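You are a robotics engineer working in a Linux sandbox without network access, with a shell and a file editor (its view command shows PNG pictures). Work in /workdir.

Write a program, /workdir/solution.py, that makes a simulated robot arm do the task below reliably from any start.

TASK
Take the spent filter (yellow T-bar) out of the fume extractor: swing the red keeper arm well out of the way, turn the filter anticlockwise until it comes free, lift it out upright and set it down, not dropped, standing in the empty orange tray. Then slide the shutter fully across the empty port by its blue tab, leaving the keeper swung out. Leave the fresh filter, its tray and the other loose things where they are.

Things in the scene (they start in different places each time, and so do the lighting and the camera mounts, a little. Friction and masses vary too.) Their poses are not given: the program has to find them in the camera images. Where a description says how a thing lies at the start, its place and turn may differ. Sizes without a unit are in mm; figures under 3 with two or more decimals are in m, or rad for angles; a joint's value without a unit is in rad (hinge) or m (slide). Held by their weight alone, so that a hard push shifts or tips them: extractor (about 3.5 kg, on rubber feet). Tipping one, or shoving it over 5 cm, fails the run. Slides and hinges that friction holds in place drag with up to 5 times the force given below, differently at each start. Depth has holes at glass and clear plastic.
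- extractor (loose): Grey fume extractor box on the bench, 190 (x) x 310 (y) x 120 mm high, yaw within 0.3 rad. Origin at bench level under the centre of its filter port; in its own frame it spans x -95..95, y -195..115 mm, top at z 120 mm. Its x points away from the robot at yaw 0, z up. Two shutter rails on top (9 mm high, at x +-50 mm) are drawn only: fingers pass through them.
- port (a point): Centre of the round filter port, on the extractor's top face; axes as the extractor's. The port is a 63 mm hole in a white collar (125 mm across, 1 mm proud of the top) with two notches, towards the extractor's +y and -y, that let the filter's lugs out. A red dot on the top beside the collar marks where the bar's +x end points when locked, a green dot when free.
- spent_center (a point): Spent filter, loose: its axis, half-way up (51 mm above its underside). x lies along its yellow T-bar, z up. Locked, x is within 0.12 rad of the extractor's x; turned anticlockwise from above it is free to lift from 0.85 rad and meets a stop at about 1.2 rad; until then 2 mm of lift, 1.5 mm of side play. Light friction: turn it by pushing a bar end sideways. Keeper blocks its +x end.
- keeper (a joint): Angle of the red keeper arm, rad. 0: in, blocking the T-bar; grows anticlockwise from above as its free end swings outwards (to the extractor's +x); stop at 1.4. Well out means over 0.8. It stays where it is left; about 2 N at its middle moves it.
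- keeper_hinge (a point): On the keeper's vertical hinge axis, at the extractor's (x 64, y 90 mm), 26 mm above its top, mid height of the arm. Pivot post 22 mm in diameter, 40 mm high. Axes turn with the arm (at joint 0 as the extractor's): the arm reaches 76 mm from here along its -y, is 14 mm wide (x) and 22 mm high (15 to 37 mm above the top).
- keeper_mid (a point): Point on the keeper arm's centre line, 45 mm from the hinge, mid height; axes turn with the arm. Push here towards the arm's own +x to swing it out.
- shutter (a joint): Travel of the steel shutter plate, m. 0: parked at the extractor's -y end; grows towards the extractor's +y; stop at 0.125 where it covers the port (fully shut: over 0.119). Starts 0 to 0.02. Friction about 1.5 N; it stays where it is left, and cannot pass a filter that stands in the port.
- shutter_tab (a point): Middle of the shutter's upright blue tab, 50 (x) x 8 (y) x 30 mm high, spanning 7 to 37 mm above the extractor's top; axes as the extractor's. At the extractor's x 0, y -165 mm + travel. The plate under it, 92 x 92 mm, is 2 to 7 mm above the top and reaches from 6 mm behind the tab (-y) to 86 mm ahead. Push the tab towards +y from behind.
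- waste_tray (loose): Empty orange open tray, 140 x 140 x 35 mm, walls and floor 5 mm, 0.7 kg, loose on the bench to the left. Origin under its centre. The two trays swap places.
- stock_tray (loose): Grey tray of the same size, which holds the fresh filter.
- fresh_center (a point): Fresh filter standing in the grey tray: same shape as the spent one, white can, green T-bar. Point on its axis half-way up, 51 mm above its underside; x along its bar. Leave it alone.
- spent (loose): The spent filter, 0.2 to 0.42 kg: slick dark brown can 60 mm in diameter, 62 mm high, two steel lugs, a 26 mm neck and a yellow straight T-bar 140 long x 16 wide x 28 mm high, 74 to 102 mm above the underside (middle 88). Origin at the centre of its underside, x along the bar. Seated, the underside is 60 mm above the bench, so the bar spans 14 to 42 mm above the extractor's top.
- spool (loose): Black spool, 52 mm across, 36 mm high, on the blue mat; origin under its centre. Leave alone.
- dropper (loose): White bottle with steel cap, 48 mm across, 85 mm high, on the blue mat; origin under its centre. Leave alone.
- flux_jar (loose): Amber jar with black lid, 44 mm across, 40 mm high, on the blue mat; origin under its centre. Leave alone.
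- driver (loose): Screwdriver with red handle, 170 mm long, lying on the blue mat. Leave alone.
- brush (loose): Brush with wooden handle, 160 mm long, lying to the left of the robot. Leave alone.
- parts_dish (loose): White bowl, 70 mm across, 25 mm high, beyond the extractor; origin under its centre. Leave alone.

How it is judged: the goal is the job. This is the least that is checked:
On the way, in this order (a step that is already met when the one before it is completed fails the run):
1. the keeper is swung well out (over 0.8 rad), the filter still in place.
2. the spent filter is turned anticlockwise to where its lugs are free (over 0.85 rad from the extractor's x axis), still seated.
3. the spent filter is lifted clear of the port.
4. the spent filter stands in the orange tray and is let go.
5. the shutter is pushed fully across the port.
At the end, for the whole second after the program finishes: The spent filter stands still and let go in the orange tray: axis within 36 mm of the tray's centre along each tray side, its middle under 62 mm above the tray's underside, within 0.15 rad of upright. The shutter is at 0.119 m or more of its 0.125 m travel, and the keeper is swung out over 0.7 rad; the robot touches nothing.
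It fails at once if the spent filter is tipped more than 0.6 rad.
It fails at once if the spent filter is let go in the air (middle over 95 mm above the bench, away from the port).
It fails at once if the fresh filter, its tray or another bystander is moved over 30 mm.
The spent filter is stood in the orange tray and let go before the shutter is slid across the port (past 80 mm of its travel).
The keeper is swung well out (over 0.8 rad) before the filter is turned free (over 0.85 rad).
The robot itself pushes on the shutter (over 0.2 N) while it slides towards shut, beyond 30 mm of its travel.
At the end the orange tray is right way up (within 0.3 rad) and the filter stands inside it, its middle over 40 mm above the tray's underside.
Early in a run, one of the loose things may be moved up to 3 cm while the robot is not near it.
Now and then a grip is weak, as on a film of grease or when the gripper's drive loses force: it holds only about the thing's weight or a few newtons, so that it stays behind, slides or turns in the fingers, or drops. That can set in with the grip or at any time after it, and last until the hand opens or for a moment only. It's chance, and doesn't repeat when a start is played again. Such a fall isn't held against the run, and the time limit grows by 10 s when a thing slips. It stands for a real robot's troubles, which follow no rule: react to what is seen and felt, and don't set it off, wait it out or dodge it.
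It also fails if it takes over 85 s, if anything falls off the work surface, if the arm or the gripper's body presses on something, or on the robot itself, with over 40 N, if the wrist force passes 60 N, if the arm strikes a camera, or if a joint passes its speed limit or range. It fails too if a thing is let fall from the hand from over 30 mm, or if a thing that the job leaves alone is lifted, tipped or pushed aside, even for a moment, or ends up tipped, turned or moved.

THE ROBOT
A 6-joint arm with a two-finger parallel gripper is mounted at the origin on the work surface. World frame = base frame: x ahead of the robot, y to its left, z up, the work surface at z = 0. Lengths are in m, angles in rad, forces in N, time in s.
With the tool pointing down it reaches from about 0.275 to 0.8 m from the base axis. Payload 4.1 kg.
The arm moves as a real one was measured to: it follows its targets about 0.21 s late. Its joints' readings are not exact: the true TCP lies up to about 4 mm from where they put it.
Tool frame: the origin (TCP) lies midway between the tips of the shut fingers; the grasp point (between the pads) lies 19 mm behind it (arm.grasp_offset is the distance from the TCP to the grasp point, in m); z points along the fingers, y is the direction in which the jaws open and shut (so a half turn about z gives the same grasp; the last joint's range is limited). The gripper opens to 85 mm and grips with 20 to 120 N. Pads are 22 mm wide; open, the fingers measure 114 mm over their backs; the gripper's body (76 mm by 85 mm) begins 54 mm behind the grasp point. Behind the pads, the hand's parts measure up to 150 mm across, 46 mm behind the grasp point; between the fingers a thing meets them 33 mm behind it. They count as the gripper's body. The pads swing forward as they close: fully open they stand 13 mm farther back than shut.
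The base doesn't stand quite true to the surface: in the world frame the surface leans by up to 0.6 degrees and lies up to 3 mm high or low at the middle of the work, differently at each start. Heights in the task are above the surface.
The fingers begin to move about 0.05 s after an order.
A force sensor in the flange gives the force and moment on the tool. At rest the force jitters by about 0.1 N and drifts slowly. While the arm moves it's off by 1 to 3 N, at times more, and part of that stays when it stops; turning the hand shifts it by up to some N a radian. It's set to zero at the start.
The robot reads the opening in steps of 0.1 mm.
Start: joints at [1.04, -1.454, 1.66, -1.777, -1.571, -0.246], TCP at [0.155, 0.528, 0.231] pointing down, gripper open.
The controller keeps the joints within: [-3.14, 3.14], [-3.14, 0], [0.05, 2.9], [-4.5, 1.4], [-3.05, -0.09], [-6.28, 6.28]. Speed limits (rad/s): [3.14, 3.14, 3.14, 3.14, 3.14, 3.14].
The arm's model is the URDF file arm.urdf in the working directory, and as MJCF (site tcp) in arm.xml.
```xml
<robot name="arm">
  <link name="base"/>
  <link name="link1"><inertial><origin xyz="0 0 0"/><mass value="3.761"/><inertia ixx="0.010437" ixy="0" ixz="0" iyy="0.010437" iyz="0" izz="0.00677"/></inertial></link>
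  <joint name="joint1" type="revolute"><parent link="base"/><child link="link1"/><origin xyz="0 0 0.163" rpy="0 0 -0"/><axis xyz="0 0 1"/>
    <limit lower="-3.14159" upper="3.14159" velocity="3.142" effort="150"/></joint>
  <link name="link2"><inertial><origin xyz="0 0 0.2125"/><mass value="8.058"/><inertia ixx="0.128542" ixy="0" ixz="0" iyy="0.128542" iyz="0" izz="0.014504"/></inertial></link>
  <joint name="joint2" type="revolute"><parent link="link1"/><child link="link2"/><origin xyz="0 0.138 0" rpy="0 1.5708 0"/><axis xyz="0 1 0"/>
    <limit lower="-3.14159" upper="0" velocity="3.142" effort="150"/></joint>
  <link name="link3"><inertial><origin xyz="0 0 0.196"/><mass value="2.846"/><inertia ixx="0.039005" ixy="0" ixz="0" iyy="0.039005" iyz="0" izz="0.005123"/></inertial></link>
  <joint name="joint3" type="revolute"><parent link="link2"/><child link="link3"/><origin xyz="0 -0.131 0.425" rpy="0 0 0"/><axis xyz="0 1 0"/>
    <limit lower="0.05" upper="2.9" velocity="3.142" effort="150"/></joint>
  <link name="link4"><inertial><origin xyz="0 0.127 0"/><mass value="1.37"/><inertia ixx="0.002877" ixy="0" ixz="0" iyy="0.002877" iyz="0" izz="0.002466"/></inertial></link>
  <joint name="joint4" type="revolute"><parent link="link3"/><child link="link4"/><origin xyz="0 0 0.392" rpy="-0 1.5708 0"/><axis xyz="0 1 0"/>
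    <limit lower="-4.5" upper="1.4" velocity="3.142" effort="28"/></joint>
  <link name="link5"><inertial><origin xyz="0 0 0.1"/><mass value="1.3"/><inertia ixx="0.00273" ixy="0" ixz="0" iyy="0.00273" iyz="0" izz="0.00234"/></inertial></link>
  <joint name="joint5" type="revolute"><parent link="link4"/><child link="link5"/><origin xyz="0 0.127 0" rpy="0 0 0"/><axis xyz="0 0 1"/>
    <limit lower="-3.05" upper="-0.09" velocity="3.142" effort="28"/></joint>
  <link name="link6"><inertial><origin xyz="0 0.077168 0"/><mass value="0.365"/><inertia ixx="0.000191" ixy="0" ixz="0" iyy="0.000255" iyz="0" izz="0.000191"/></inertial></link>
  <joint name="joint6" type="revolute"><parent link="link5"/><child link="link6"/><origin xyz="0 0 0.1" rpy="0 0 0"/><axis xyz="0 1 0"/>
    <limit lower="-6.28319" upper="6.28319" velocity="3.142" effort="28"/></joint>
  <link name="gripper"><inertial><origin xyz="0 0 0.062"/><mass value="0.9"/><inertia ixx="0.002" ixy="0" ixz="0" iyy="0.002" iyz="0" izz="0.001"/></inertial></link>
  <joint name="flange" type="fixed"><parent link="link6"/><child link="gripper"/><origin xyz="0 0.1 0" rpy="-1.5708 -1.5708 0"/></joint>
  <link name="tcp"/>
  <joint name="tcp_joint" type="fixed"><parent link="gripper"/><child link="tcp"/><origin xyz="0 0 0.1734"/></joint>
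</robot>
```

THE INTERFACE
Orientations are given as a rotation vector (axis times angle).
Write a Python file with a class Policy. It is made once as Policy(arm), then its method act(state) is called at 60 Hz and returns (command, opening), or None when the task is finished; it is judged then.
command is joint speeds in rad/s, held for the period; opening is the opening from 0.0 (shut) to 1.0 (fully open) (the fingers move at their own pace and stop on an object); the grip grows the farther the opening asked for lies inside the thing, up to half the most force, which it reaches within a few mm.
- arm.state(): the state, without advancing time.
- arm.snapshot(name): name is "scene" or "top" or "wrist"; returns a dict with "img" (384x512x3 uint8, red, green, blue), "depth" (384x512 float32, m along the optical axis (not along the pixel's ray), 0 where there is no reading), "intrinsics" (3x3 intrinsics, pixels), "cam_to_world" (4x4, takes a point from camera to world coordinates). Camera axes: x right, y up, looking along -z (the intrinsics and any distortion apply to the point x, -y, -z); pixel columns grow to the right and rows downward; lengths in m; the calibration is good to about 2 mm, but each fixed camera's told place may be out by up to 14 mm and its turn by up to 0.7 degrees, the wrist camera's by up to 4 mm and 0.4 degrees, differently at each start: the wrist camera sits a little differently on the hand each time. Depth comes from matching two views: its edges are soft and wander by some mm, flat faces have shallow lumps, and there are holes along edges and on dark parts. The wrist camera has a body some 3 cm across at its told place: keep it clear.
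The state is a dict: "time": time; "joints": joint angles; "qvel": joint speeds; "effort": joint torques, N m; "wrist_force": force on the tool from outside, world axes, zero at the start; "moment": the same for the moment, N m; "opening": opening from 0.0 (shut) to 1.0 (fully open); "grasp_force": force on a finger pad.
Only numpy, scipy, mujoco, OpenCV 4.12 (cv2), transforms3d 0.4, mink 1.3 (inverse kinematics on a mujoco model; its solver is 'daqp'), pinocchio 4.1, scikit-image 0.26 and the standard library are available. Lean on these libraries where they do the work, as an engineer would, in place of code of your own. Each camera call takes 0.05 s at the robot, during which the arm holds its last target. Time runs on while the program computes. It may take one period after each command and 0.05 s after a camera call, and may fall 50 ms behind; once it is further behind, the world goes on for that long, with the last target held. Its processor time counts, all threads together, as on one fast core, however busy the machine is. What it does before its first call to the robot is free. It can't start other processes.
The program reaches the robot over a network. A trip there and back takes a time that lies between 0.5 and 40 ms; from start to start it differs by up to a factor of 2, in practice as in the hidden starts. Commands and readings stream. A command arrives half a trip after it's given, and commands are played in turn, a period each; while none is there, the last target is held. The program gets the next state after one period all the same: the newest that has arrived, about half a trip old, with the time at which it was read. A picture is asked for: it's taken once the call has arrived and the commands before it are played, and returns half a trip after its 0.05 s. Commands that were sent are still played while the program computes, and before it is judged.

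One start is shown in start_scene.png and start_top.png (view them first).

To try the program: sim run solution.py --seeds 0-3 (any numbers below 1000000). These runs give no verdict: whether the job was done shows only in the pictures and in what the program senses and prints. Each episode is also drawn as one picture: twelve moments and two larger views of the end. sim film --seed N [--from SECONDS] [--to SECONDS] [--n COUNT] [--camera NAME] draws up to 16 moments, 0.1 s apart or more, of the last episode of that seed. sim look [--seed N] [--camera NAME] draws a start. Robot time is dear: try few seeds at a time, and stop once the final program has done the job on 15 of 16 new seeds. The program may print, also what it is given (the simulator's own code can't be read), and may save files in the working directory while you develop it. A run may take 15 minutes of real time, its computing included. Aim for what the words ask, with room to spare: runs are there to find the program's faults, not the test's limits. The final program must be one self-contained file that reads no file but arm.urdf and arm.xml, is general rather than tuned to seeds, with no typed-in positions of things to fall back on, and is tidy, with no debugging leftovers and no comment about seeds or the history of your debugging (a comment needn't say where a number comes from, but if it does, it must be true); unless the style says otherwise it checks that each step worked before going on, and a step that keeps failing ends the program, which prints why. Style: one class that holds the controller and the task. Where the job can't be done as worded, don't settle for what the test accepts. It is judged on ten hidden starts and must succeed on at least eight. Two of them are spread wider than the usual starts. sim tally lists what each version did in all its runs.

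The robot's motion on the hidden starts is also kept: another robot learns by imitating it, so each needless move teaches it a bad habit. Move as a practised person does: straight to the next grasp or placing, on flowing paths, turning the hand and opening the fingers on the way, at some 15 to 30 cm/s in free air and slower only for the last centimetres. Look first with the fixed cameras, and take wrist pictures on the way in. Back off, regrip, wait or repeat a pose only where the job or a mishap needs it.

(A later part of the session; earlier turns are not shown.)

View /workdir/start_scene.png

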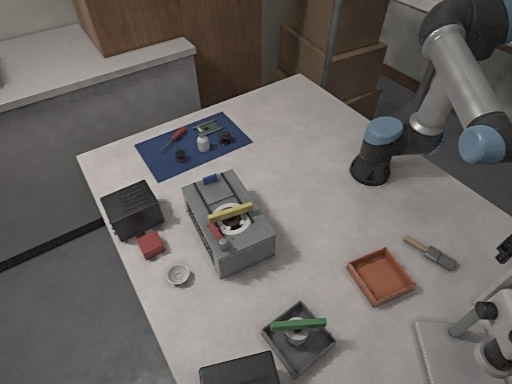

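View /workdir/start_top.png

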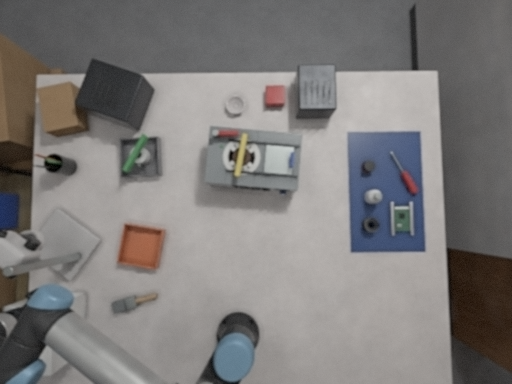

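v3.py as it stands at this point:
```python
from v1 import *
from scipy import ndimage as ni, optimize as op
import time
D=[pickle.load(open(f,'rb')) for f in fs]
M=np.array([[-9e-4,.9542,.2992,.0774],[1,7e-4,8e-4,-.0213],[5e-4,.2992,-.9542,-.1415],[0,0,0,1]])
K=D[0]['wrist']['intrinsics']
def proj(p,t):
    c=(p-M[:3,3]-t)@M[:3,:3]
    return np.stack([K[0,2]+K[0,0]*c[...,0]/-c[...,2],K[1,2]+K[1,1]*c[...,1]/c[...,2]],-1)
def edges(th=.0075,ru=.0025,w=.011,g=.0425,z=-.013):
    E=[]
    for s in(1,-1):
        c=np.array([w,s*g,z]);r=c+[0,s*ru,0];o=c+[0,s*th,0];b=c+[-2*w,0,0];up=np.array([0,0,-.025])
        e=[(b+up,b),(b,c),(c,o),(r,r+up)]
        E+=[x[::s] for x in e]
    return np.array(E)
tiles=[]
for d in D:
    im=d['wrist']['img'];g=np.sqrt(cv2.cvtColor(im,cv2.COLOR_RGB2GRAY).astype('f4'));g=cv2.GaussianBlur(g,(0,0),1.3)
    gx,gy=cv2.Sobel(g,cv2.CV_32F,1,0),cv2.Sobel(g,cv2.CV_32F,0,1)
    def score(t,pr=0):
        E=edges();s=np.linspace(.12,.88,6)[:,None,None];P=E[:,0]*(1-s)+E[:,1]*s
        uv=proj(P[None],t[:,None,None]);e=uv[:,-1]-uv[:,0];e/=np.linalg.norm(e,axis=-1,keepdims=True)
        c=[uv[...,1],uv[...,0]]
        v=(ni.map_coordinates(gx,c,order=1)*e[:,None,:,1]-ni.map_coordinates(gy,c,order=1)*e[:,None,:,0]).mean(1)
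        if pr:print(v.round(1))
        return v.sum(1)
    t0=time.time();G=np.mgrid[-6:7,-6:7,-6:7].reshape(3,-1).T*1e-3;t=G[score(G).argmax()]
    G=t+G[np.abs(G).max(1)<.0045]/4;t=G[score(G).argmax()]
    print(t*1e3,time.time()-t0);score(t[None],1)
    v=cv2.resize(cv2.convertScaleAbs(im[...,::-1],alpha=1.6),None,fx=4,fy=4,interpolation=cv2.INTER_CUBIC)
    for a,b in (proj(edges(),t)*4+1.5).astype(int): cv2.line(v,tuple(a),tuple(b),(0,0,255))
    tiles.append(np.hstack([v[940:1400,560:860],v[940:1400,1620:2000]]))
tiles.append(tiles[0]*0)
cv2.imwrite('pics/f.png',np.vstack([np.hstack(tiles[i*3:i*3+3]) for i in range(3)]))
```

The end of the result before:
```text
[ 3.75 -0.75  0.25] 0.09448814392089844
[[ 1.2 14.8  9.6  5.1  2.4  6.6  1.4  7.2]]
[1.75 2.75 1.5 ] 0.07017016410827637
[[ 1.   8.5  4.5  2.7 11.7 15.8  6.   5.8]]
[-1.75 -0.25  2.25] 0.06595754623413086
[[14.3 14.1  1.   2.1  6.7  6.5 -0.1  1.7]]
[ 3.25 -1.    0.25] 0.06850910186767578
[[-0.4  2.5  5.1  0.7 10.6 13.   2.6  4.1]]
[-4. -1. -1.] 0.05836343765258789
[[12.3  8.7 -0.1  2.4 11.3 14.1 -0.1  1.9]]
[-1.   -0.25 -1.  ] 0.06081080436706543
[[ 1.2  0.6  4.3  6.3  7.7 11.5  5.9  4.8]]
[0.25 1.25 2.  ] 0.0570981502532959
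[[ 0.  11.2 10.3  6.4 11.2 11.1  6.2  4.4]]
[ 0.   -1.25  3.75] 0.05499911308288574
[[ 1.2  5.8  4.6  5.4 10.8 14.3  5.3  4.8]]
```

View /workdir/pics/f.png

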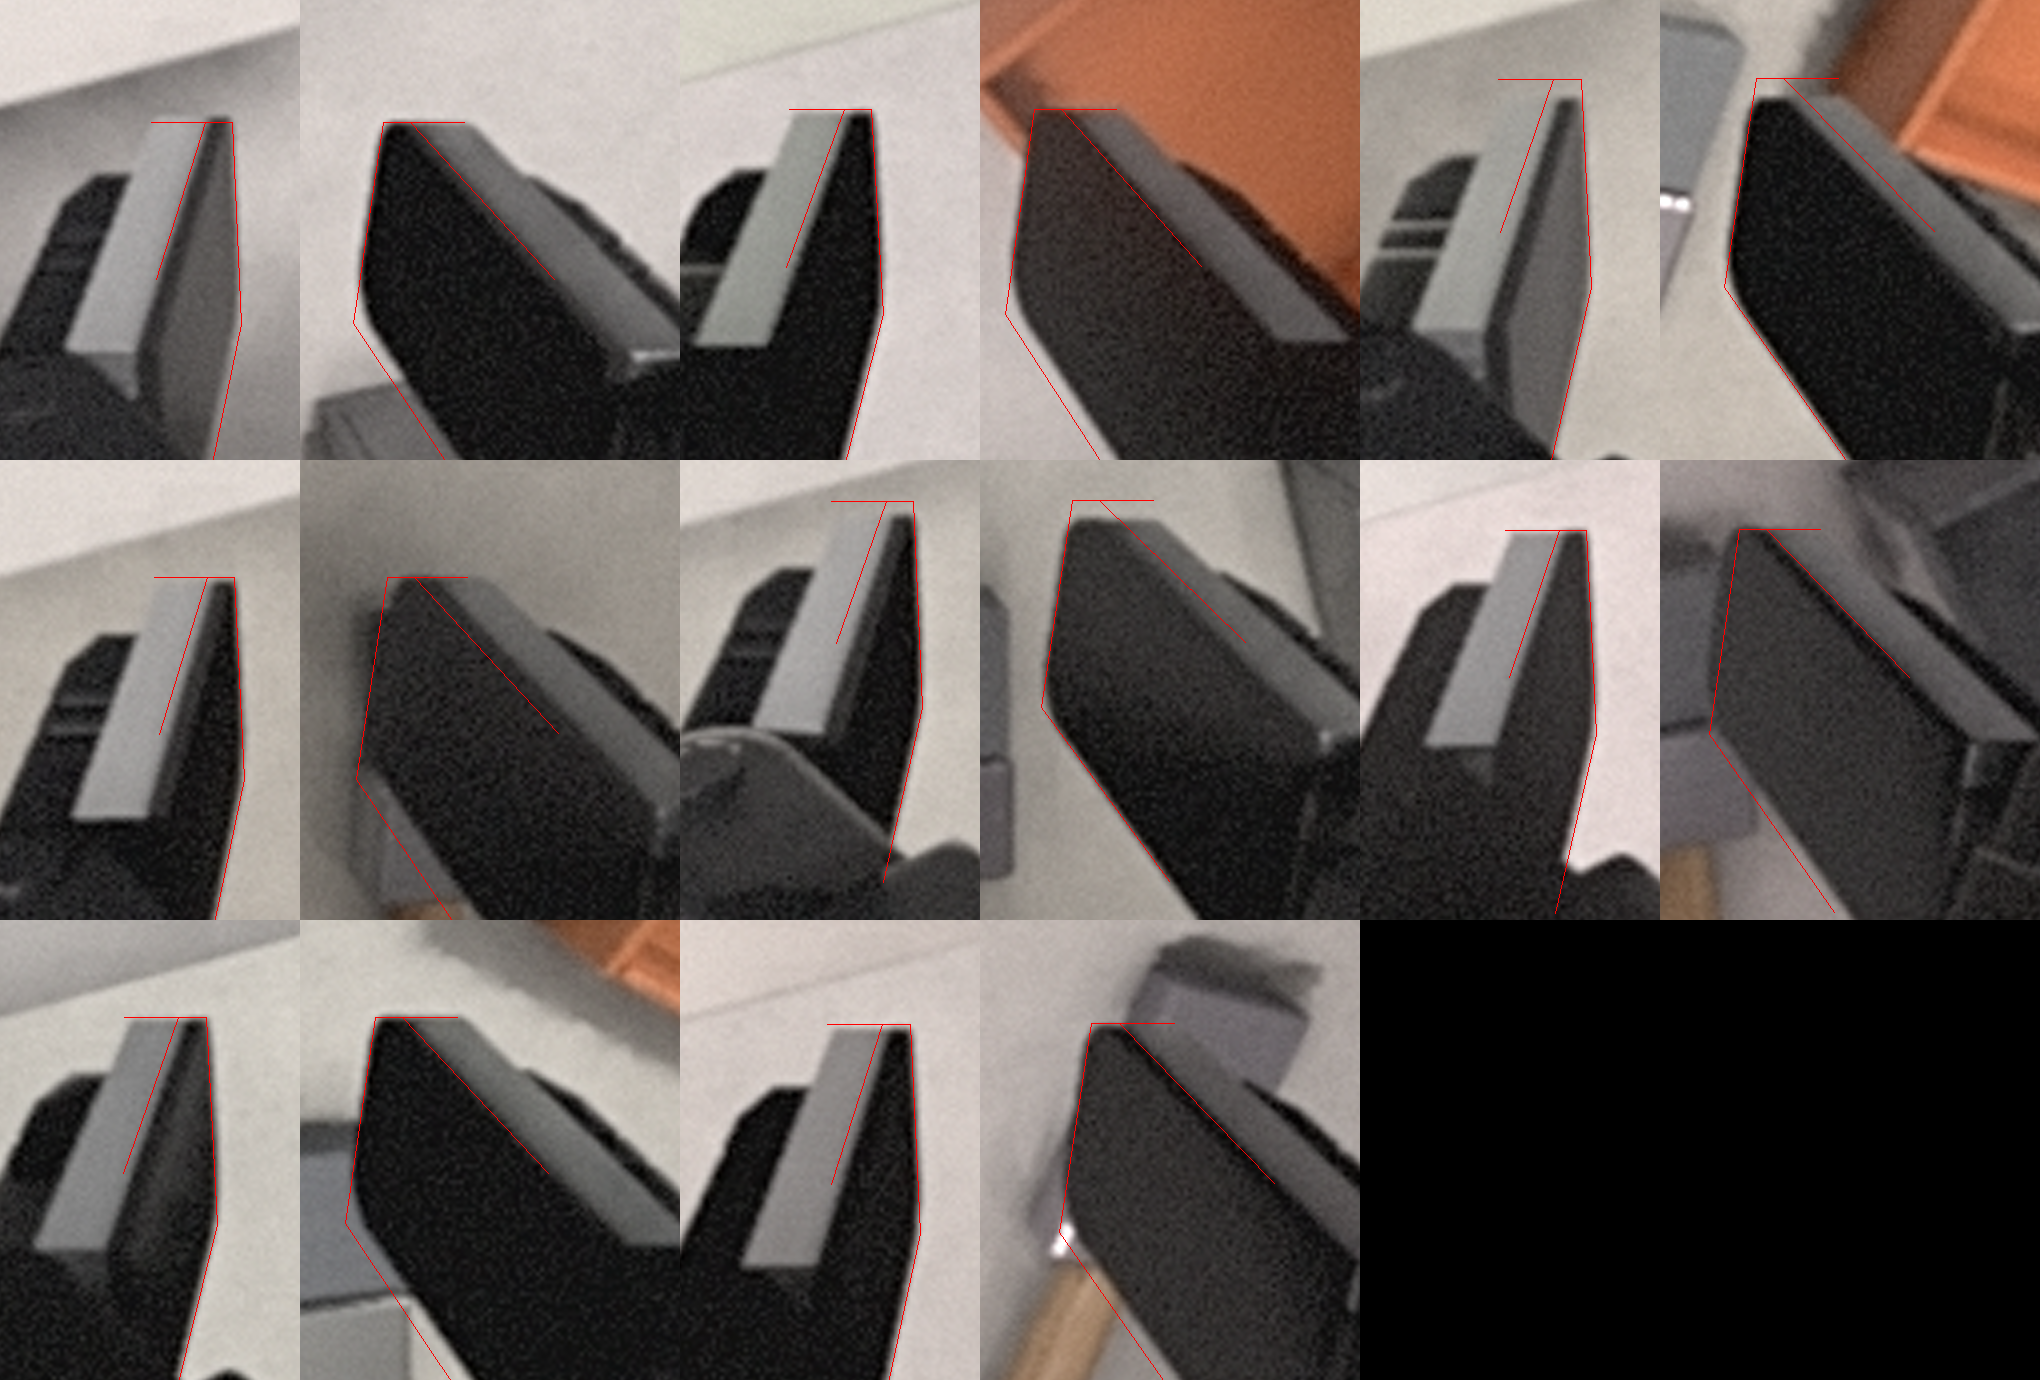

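```bash
cd /workdir; python - <<'E'
s=open('v3.py').read()
s=s.replace("def edges(th=.0075,ru=.0025,w=.011,g=.0425,z=-.013):","import sys\nW,RU=map(float,sys.argv[1:3])\ntot=0\ndef edges(th=.0075,ru=RU,w=W,g=.0425,z=-.013):")
s=s.replace("print(t*1e3,time.time()-t0);score(t[None],1)","print(t*1e3,end='');tot+=score(t[None])[0]")+"print(W,RU,tot)\n"
open('v3.py','w').write(s)
E
for w in .0095 .01 .0105; do for r in .0016 .002 .0024; do python v3.py $w $r | awk '{print $(NF-2),$(NF-1),$NF}'; done; done; python v3.py .01 .002
```

View /workdir/pics/f.png

```text
3.25]0.0095 0.0016 485.1138155912457
2.75]0.0095 0.002 501.96727569919904
3.25]0.0095 0.0024 504.95959821150416
]0.01 0.0016 492.5874615583604
]0.01 0.002 509.0789874460504
]0.01 0.0024 505.2880282535374
4.25]0.0105 0.0016 472.5346451882785
4.25]0.0105 0.002 472.3911183709532
]0.0105 0.0024 458.9708490322374
[ 2.5 -0.5  0.5][1.   2.75 1.25][-1.   -0.25  2.25][ 1.25 -1.25  2.  ][-3.25 -1.   -1.  ][-2.   -0.25 -1.25][-0.75  1.    2.  ][-1.   -1.25  4.  ]0.01 0.002 509.0789874460504
```

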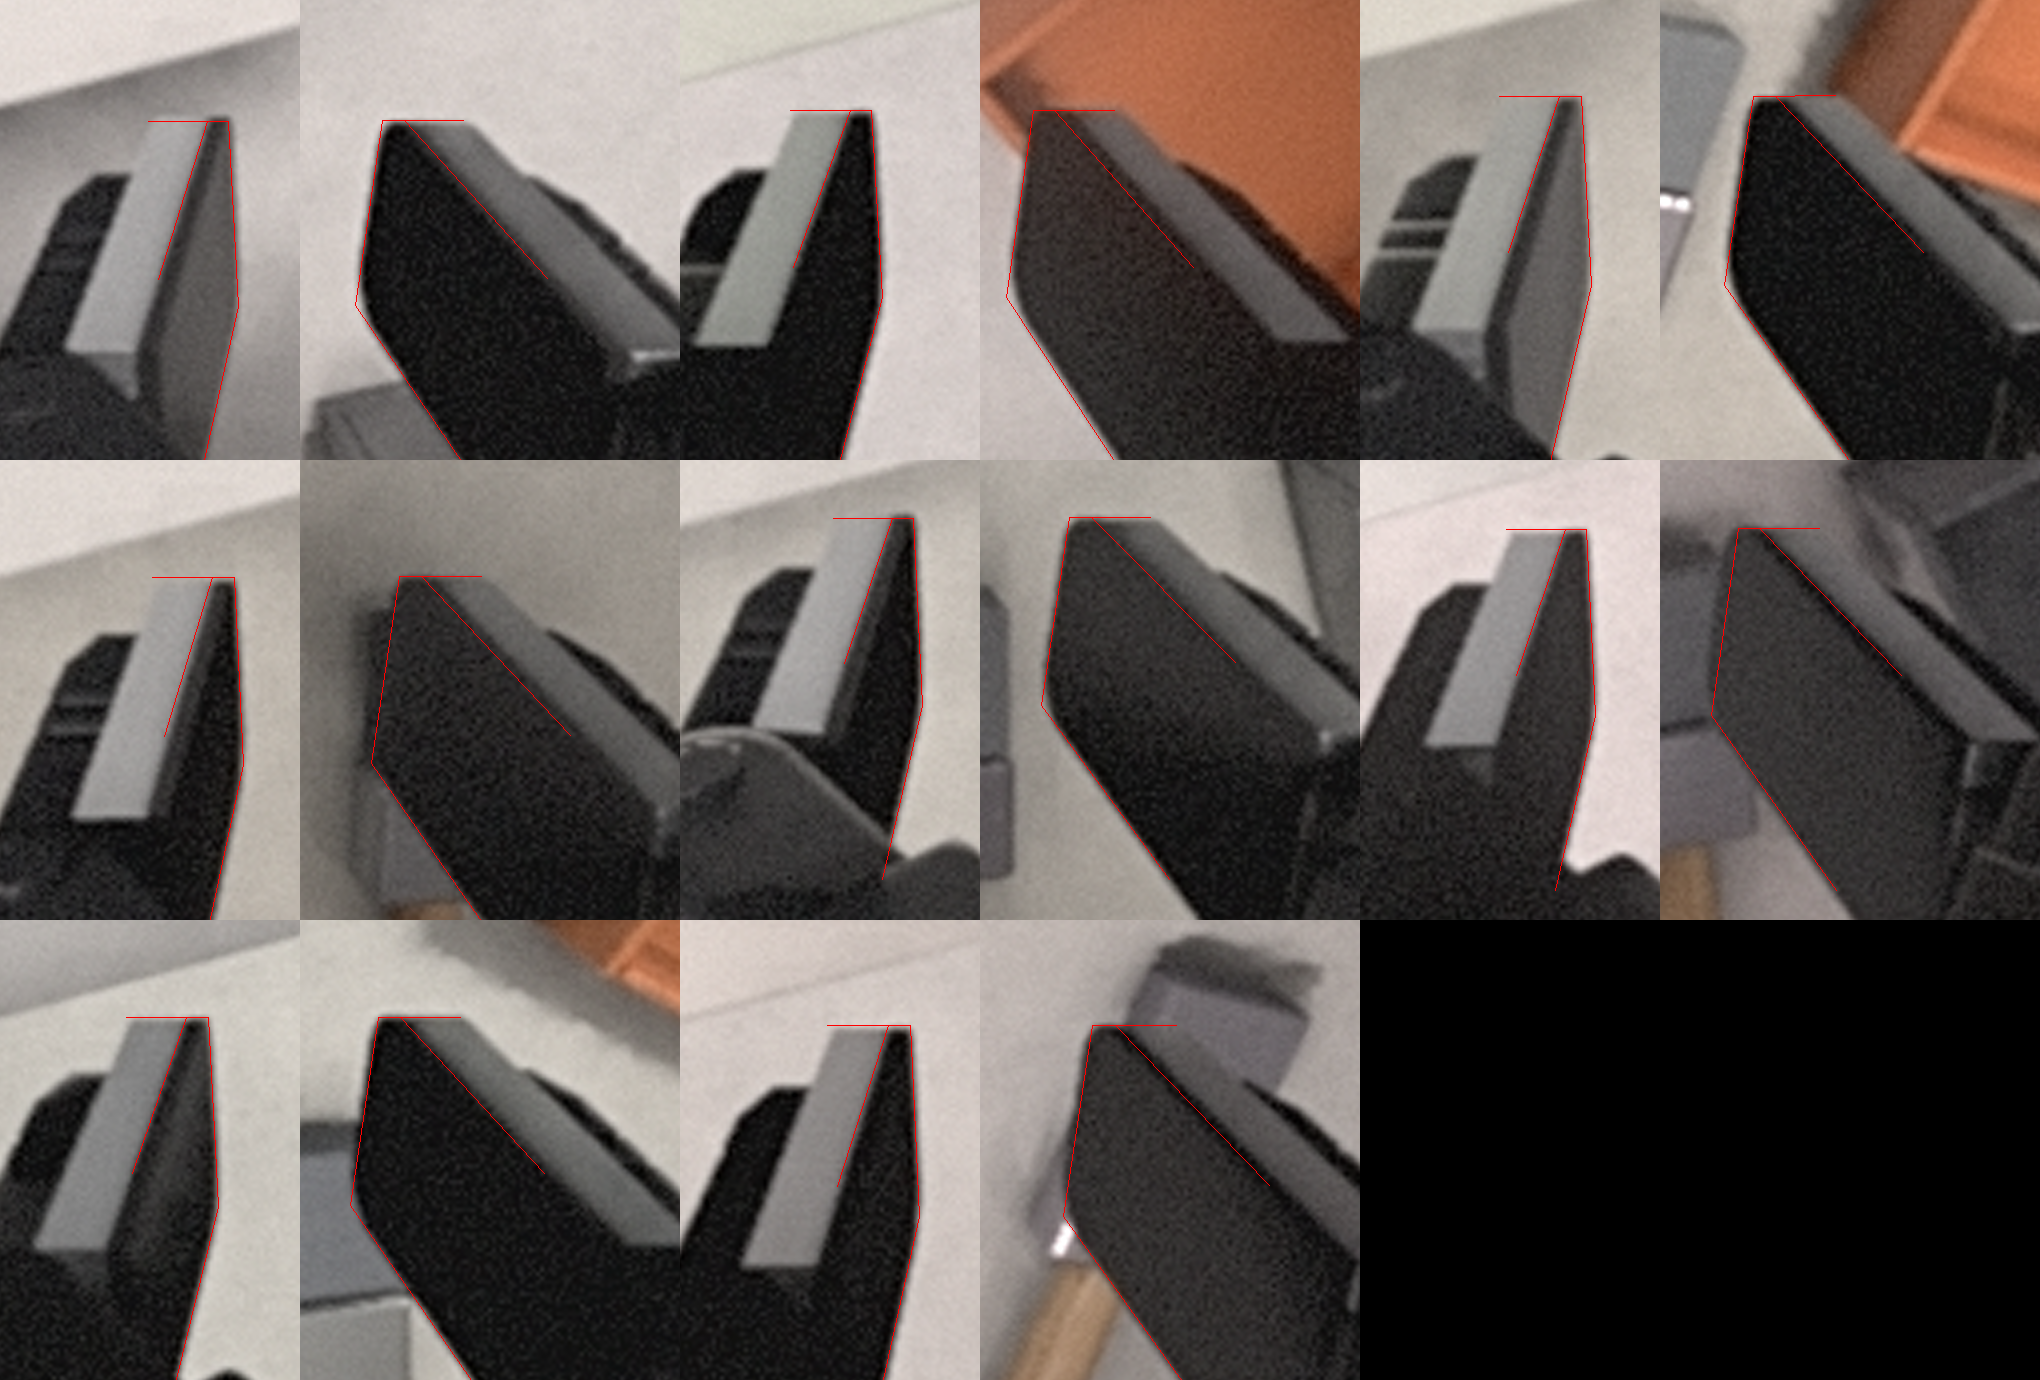

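```bash
cd /workdir; cat > ex.py <<'E'
import numpy as np, pickle, time, cv2, mujoco, mink
DT=1/60
def cloud(s):
    K=s['intrinsics'];d=s['depth'];v,u=np.mgrid[:384,:512]
    p=np.stack([(u-K[0,2])/K[0,0]*d,-(v-K[1,2])/K[1,1]*d,-d],-1)
    T=s['cam_to_world'];return p@T[:3,:3].T+T[:3,3]
def prog(t,T,r):
    def I(t):
        if t<=0: return 0.
        if t>=r: return t-r/2
        return t/2-r/(2*np.pi)*np.sin(np.pi*t/r)
    return (I(t)-I(t-T))/T
class Policy:
    def __init__(s, arm):
        s.arm=arm
        s.m=mujoco.MjModel.from_xml_path('arm.xml');s.c=mink.Configuration(s.m);s.fk=mink.Configuration(s.m)
        s.task=mink.FrameTask('tcp','site',1,.3)
        s.st=arm.state();s.c.update(s.st['joints']);s.base=s.pose(s.c);s.goal=s.base.copy();s.mv=[];s.t=0;s.op=1
        s.log=[];s.pics=[];s.job=s.run()
    def pose(s,c):
        T=c.get_transform_frame_to_world('tcp','site').as_matrix();return np.r_[T[:3,3],np.arctan2(T[1,0],T[0,0])]
    def go(s,g,v=.28,r=.4,lead=None):
        d=np.array(g)-s.goal;T=max(np.linalg.norm(d[:3])/v,abs(d[3])/1.2,r);s.mv.append((s.t,T,r,d));s.goal=np.array(g);e=s.t+T+r-(r if lead is None else lead)
        while s.t<e: yield
    def snap(s,n):
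        d=s.arm.snapshot(n);d['name']=n;d['before']=s.st;d['after']=s.arm.state();s.pics.append(d);return d
    def run(s):
        s.snap('wrist');d=s.snap('top');P=cloud(d);h=cv2.cvtColor(d['img'],cv2.COLOR_RGB2HSV)
        k=(h[...,0]>19)&(h[...,0]<35)&(h[...,1]>90)&(P[...,2]>.11)&(P[...,0]>.3)&(P[...,0]<.8)&(abs(P[...,1])<.3)
        c=np.median(P[k],0);print(c);s.op=0
        yield from s.go(s.goal+[.03,-.12,.04,-.2])
        yield from s.go([c[0]-.03,c[1]+.1,.28,0],lead=.6);s.snap('wrist')
        for i in range(30):yield
        s.snap('wrist')
        yield from s.go([c[0]-.0,c[1]+.04,.23,0],lead=.2);s.snap('wrist')
        for i in range(50):yield
        s.snap('wrist');s.snap('top');s.snap('scene');s.op=.55
        yield from s.go([c[0],c[1]-.15,.23,1.57],lead=-.6);s.snap('wrist')
        pickle.dump((s.log,s.pics),open('data/ex_%d.pkl'%time.time_ns(),'wb'))
    def act(s,st):
        s.st=st;t0=time.process_time()
        try: next(s.job)
        except StopIteration: return None
        s.t+=DT;p=s.base+sum(d*prog(s.t-a,T,r) for a,T,r,d in s.mv)
        s.task.set_target(mink.SE3.from_rotation_and_translation(mink.SO3.from_z_radians(p[3])@mink.SO3.from_x_radians(np.pi),p[:3]))
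        q=s.c.q.copy();s.c.integrate_inplace(mink.solve_ik(s.c,[s.task],DT,'daqp',1e-6),DT)
        s.fk.update(st['joints']);s.log.append(dict(st,cmd=p,q=s.c.q.copy(),tcp=s.pose(s.fk),t=s.t,op=s.op,cpu=time.process_time()-t0))
        return (s.c.q-q)/DT,s.op
E
sim run ex.py --seeds 1-2; cat > v4.py <<'E'
import numpy as np,pickle,glob,cv2
rows=[]
for f in sorted(glob.glob('data/ex_*')):
    L,P=pickle.load(open(f,'rb'))
    ims=[p['img'][...,::-1] for p in P[2:]]+[cv2.applyColorMap(np.clip((P[5]['depth']-.1)/.3*255,0,255).astype('u1'),cv2.COLORMAP_TURBO)]
    rows+=[np.hstack(ims[:4]),np.hstack(ims[4:])]
    for p in P: print(p['name'],p['before']['time'],p['after']['time'])
np.set_printoptions(precision=4,suppress=True,linewidth=200)
for l in L[::6]: print('%.3f %.3f'%(l['t'],l['time']),l['cmd'],l['tcp'],l['wrist_force'].round(1),'%.2f %.1f %.4f'%(l['opening'],l['grasp_force'],l['cpu']))
cv2.imwrite('pics/ex.png',np.vstack(rows))
E
python v4.py
```

View /workdir/pics/ex.png

```text
seed 1: ran (8.27 s)
  peaks (forces smoothed over 0.04 s; joint_speed as a share of its limit): {'wrist_N': 1.35, 'joint_speed': 0.46}
  printed:
    [0.55952247 0.02603846 0.13885063]
seed 2: ran (8.57 s)
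  peaks (forces smoothed over 0.04 s; joint_speed as a share of its limit): {'wrist_N': 1.29, 'joint_speed': 0.45}
  printed:
    [ 0.5721045  -0.12203583  0.1544214 ]
seed 1 drawn, picture: /workdir/pics/film_10_1.png
seed 2 drawn, picture: /workdir/pics/film_10_2.png
2 run
wrist 0.0 0.075
top 0.0 0.1583
wrist 2.025 2.1167
wrist 2.6167 2.7167
wrist 3.3333 3.425
wrist 4.2583 4.3583
top 4.2583 4.4417
scene 4.2583 4.5333
wrist 6.85 6.95
wrist 0.0 0.0667
top 0.0 0.1417
wrist 2.4083 2.4917
wrist 2.9917 3.075
wrist 3.6917 3.775
wrist 4.6083 4.6833
top 4.6083 4.7667
scene 4.6083 4.85
wrist 7.1667 7.25
0.017 0.000 [0.1545 0.5278 0.2313 1.286 ] [0.1545 0.5278 0.2313 1.286 ] [0. 0. 0.] 1.00 0.0 0.1764
0.117 0.242 [0.155  0.5258 0.232  1.2826] [0.1545 0.5278 0.2313 1.286 ] [ 0.2  0.  -0.1] 0.98 0.0 0.0000
0.217 0.342 [0.1574 0.5161 0.2352 1.2665] [0.1546 0.5276 0.2314 1.2856] [-0.4  0.2 -0.2] 0.83 0.0 0.0000
0.317 0.442 [0.1622 0.4969 0.2416 1.2345] [0.1551 0.5253 0.232  1.2818] [ 0.1  0.2 -0.9] 0.66 0.0 0.0004
0.417 0.542 [0.1685 0.4718 0.25   1.1927] [0.1571 0.5176 0.2346 1.269 ] [ 0.4  1.  -0.3] 0.48 0.0 0.0018
0.517 0.642 [0.175  0.446  0.2585 1.1496] [0.1611 0.5027 0.2397 1.2442] [-1.1  1.9 -0.2] 0.30 0.0 0.0000
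0.617 0.742 [0.1832 0.421  0.2658 1.105 ] [0.1666 0.4821 0.2469 1.21  ] [-0.3  0.5 -0.6] 0.11 0.0 0.0000
0.717 0.842 [0.1954 0.3976 0.2703 1.0567] [0.1731 0.4587 0.2549 1.1707] [0.3 0.4 0.2] 0.00 0.0 0.0016
0.817 0.942 [0.2114 0.3755 0.2719 1.0043] [0.1812 0.4345 0.2621 1.1277] [-1.6 -0.2  1. ] 0.00 0.0 0.0000
0.917 1.042 [0.2293 0.354  0.2724 0.9501] [0.1921 0.411  0.2673 1.0812] [-1.4 -0.5  1.2] 0.00 0.0 0.0021
1.017 1.142 [0.2472 0.3325 0.2728 0.8957] [0.2061 0.3884 0.2703 1.0311] [-1.3 -1.4  1.8] 0.00 0.0 0.0000
1.117 1.242 [0.2651 0.311  0.2733 0.8413] [0.2222 0.3665 0.2717 0.9787] [-0.7 -0.1  0.2] 0.00 0.0 0.0000
1.217 1.342 [0.283  0.2895 0.2737 0.7869] [0.2393 0.3449 0.2725 0.9251] [-0.5 -1.5 -1.9] 0.00 0.0 0.0000
1.317 1.442 [0.3009 0.2679 0.2741 0.7326] [0.2568 0.3234 0.2731 0.871 ] [-0.9 -0.1 -1.5] 0.00 0.0 0.0016
1.417 1.542 [0.3188 0.2464 0.2746 0.6782] [0.2746 0.302  0.2735 0.8168] [-1.   0.5 -1.9] 0.00 0.0 0.0000
1.517 1.642 [0.3367 0.2249 0.275  0.6238] [0.2924 0.2805 0.274  0.7624] [ 0.1 -1.  -0.7] 0.00 0.0 0.0014
1.617 1.742 [0.3546 0.2034 0.2754 0.5694] [0.3102 0.2591 0.2744 0.7081] [-1.5 -1.8 -0.3] 0.00 0.0 0.0000
1.717 1.842 [0.3725 0.1818 0.2759 0.5151] [0.328  0.2376 0.2748 0.6537] [ 0.6 -0.7 -0.6] 0.00 0.0 0.0010
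1.817 1.942 [0.3904 0.1603 0.2763 0.4607] [0.3459 0.2162 0.2753 0.5993] [-3.3 -0.7 -0.4] 0.00 0.0 0.0000
1.917 2.042 [0.4083 0.1388 0.2767 0.4063] [0.3637 0.1947 0.2757 0.5449] [-1.3 -1.2  0.4] 0.00 0.0 0.0000
2.017 2.142 [0.4262 0.1173 0.2772 0.3519] [0.3816 0.1732 0.2762 0.4905] [-1.6 -1.2  0.2] 0.00 0.0 0.0000
2.117 2.242 [0.4441 0.0957 0.2776 0.2976] [0.3994 0.1517 0.2767 0.4361] [-2.5 -0.5  0.2] 0.00 0.0 0.0000
2.217 2.342 [0.462  0.0742 0.2781 0.2432] [0.4173 0.1302 0.2771 0.3817] [-1.5 -0.8  0. ] 0.00 0.0 0.0021
2.317 2.525 [0.4799 0.0527 0.2785 0.1888] [0.4497 0.0911 0.278  0.283 ] [-1.3 -2.7  0.8] 0.00 0.0 0.0013
2.417 2.625 [0.4978 0.0312 0.2789 0.1344] [0.4623 0.0752 0.2782 0.244 ] [-2.3 -1.4  0.2] 0.00 0.0 0.0000
2.517 2.725 [0.5156 0.0098 0.2794 0.0805] [0.475  0.0598 0.2786 0.205 ] [-1.2  0.7 -1.5] 0.00 0.0 0.0004
2.617 2.825 [ 0.5306 -0.0082  0.2797  0.035 ] [0.4904 0.0415 0.2791 0.1585] [-4.3 -1.2 -1.8] 0.00 0.0 0.0010
2.717 2.925 [ 0.5394 -0.0187  0.2799  0.0083] [0.5068 0.0218 0.2796 0.1089] [-2.8  0.3 -0.4] 0.00 0.0 0.0000
2.817 3.108 [ 0.5421 -0.022   0.2799  0.0003] [ 0.5305 -0.0073  0.2799  0.0362] [-1.3 -1.5  0.1] 0.00 0.0 0.0008
2.917 3.208 [ 0.5433 -0.0245  0.278   0.    ] [ 0.5367 -0.0152  0.2798  0.0169] [-2.2 -2.4 -0.2] 0.00 0.0 0.0009
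3.017 3.308 [ 0.5471 -0.032   0.2717  0.    ] [ 0.54   -0.0195  0.2797  0.0073] [-1.9 -2.   0.5] 0.00 0.0 0.0000
3.117 3.408 [ 0.5534 -0.0446  0.2612  0.    ] [ 0.5425 -0.0233  0.278   0.0032] [-2.6 -0.2  0.9] 0.00 0.0 0.0000
3.217 3.508 [ 0.5608 -0.0594  0.2488  0.    ] [ 0.5461 -0.0298  0.2732  0.0015] [-1.9 -0.2  1.5] 0.00 0.0 0.0000
3.317 3.608 [ 0.5671 -0.0721  0.2383  0.    ] [ 0.5513 -0.04    0.2651  0.0008] [-3.  -1.2  0.8] 0.00 0.0 0.0000
3.417 3.792 [ 0.5709 -0.0796  0.232   0.    ] [ 0.5627 -0.0625  0.2463  0.    ] [-2.6 -1.3 -0. ] 0.00 0.0 0.0000
3.517 3.892 [ 0.5721 -0.0819  0.2301  0.    ] [ 0.5667 -0.071   0.2391 -0.0003] [-2.2 -0.9  0.3] 0.00 0.0 0.0000
3.617 3.992 [ 0.5721 -0.082   0.23    0.    ] [ 0.5693 -0.0763  0.2348 -0.0002] [-1.7 -0.8 -0.3] 0.00 0.0 0.0000
3.717 4.092 [ 0.5721 -0.082   0.23    0.    ] [ 0.5708 -0.0795  0.232  -0.0002] [-1.7 -1.7  0.1] 0.00 0.0 0.0020
3.817 4.192 [ 0.5721 -0.082   0.23    0.    ] [ 0.5716 -0.081   0.2308 -0.0001] [-2.5 -1.   0.5] 0.00 0.0 0.0000
3.917 4.292 [ 0.5721 -0.082   0.23    0.    ] [ 0.5719 -0.0816  0.2303 -0.0001] [-2.1 -0.8 -0. ] 0.00 0.0 0.0000
4.017 4.392 [ 0.5721 -0.082   0.23    0.    ] [ 0.572  -0.0819  0.2301 -0.    ] [-2.3 -1.2  0.4] 0.00 0.0 0.0018
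4.117 4.492 [ 0.5721 -0.082   0.23    0.    ] [ 0.5721 -0.082   0.2301 -0.    ] [-1.9 -0.6  0.6] 0.00 0.0 0.0000
4.217 4.592 [ 0.5721 -0.082   0.23    0.    ] [ 0.5721 -0.082   0.23   -0.    ] [-2.2 -1.   0.4] 0.00 0.0 0.0000
4.317 4.933 [ 0.5721 -0.0828  0.23    0.006 ] [ 0.5721 -0.082   0.23    0.    ] [-1.8 -1.1  0.6] 0.00 0.0 0.0022
4.417 5.033 [ 0.5721 -0.0873  0.23    0.0436] [ 0.5721 -0.0821  0.23    0.0006] [-2.6 -0.6 -0. ] 0.16 0.0 0.0000
4.517 5.133 [ 0.5721 -0.0973  0.23    0.126 ] [ 0.5721 -0.083   0.23    0.009 ] [-2.4 -1.1 -0. ] 0.33 0.0 0.0000
4.617 5.233 [ 0.5721 -0.1111  0.23    0.24  ] [ 0.5721 -0.0867  0.23    0.0402] [-2.  -0.2 -0.5] 0.51 0.0 0.0020
4.717 5.333 [ 0.5721 -0.1256  0.23    0.36  ] [ 0.5722 -0.0944  0.2301  0.1039] [-2.  -0.3 -1. ] 0.55 0.0 0.0000
4.817 5.433 [ 0.5721 -0.1401  0.23    0.48  ] [ 0.5722 -0.1055  0.23    0.1956] [-2.3  0.1  0.4] 0.55 0.0 0.0014
4.917 5.533 [ 0.5721 -0.1546  0.23    0.6   ] [ 0.5723 -0.1186  0.23    0.303 ] [-3.2 -0.5  0.3] 0.55 0.0 0.0017
5.017 5.633 [ 0.5721 -0.1692  0.23    0.72  ] [ 0.5723 -0.1325  0.23    0.4177] [-1.9 -0.4  0.1] 0.55 0.0 0.0000
5.117 5.733 [ 0.5721 -0.1837  0.23    0.84  ] [ 0.5723 -0.1468  0.23    0.5355] [-0.2 -2.   0.3] 0.55 0.0 0.0000
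5.217 5.833 [ 0.5721 -0.1982  0.23    0.96  ] [ 0.5724 -0.1612  0.23    0.6546] [-0.4  0.1  0.1] 0.55 0.0 0.0000
5.317 5.933 [ 0.5721 -0.2127  0.23    1.08  ] [ 0.5724 -0.1757  0.23    0.7743] [-1.5 -2.9 -1.3] 0.55 0.0 0.0005
5.417 6.033 [ 0.5721 -0.2273  0.23    1.2   ] [ 0.5724 -0.1902  0.23    0.8941] [-1.9  0.6  1.7] 0.55 0.0 0.0000
5.517 6.133 [ 0.5721 -0.2418  0.23    1.32  ] [ 0.5724 -0.2047  0.23    1.0141] [-0.6 -0.6 -0.2] 0.55 0.0 0.0000
5.617 6.233 [ 0.5721 -0.2557  0.23    1.4354] [ 0.5724 -0.2192  0.2301  1.1341] [-0.4 -0.4 -0.1] 0.55 0.0 0.0014
5.717 6.333 [ 0.5721 -0.2661  0.23    1.5212] [ 0.5724 -0.2337  0.2301  1.2536] [ 0.   0.9 -0.6] 0.55 0.0 0.0000
5.817 6.433 [ 0.5721 -0.2711  0.23    1.5624] [ 0.5723 -0.2474  0.23    1.3664] [ 0.8 -0.1 -0.5] 0.55 0.0 0.0000
5.917 6.533 [ 0.5721 -0.272   0.23    1.57  ] [ 0.5723 -0.2586  0.2301  1.4576] [ 2.6 -0.7 -0.1] 0.55 0.0 0.0000
6.017 6.633 [ 0.5721 -0.272   0.23    1.57  ] [ 0.5722 -0.2658  0.23    1.5166] [-0.6 -0.5 -0.3] 0.55 0.0 0.0000
6.117 6.733 [ 0.5721 -0.272   0.23    1.57  ] [ 0.5721 -0.2694  0.2299  1.5468] [ 1.1  0.6 -0.4] 0.55 0.0 0.0018
6.217 6.833 [ 0.5721 -0.272   0.23    1.57  ] [ 0.5721 -0.271   0.23    1.5604] [0.5 0.6 0.3] 0.55 0.0 0.0007
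6.317 6.933 [ 0.5721 -0.272   0.23    1.57  ] [ 0.5721 -0.2716  0.23    1.5661] [0.4 0.6 0.5] 0.55 0.0 0.0000
6.417 7.033 [ 0.5721 -0.272   0.23    1.57  ] [ 0.5721 -0.2719  0.23    1.5684] [ 0.1  0.9 -0. ] 0.55 0.0 0.0000
6.517 7.133 [ 0.5721 -0.272   0.23    1.57  ] [ 0.5721 -0.272   0.23    1.5694] [0.1 0.5 0.1] 0.55 0.0 0.0000
```

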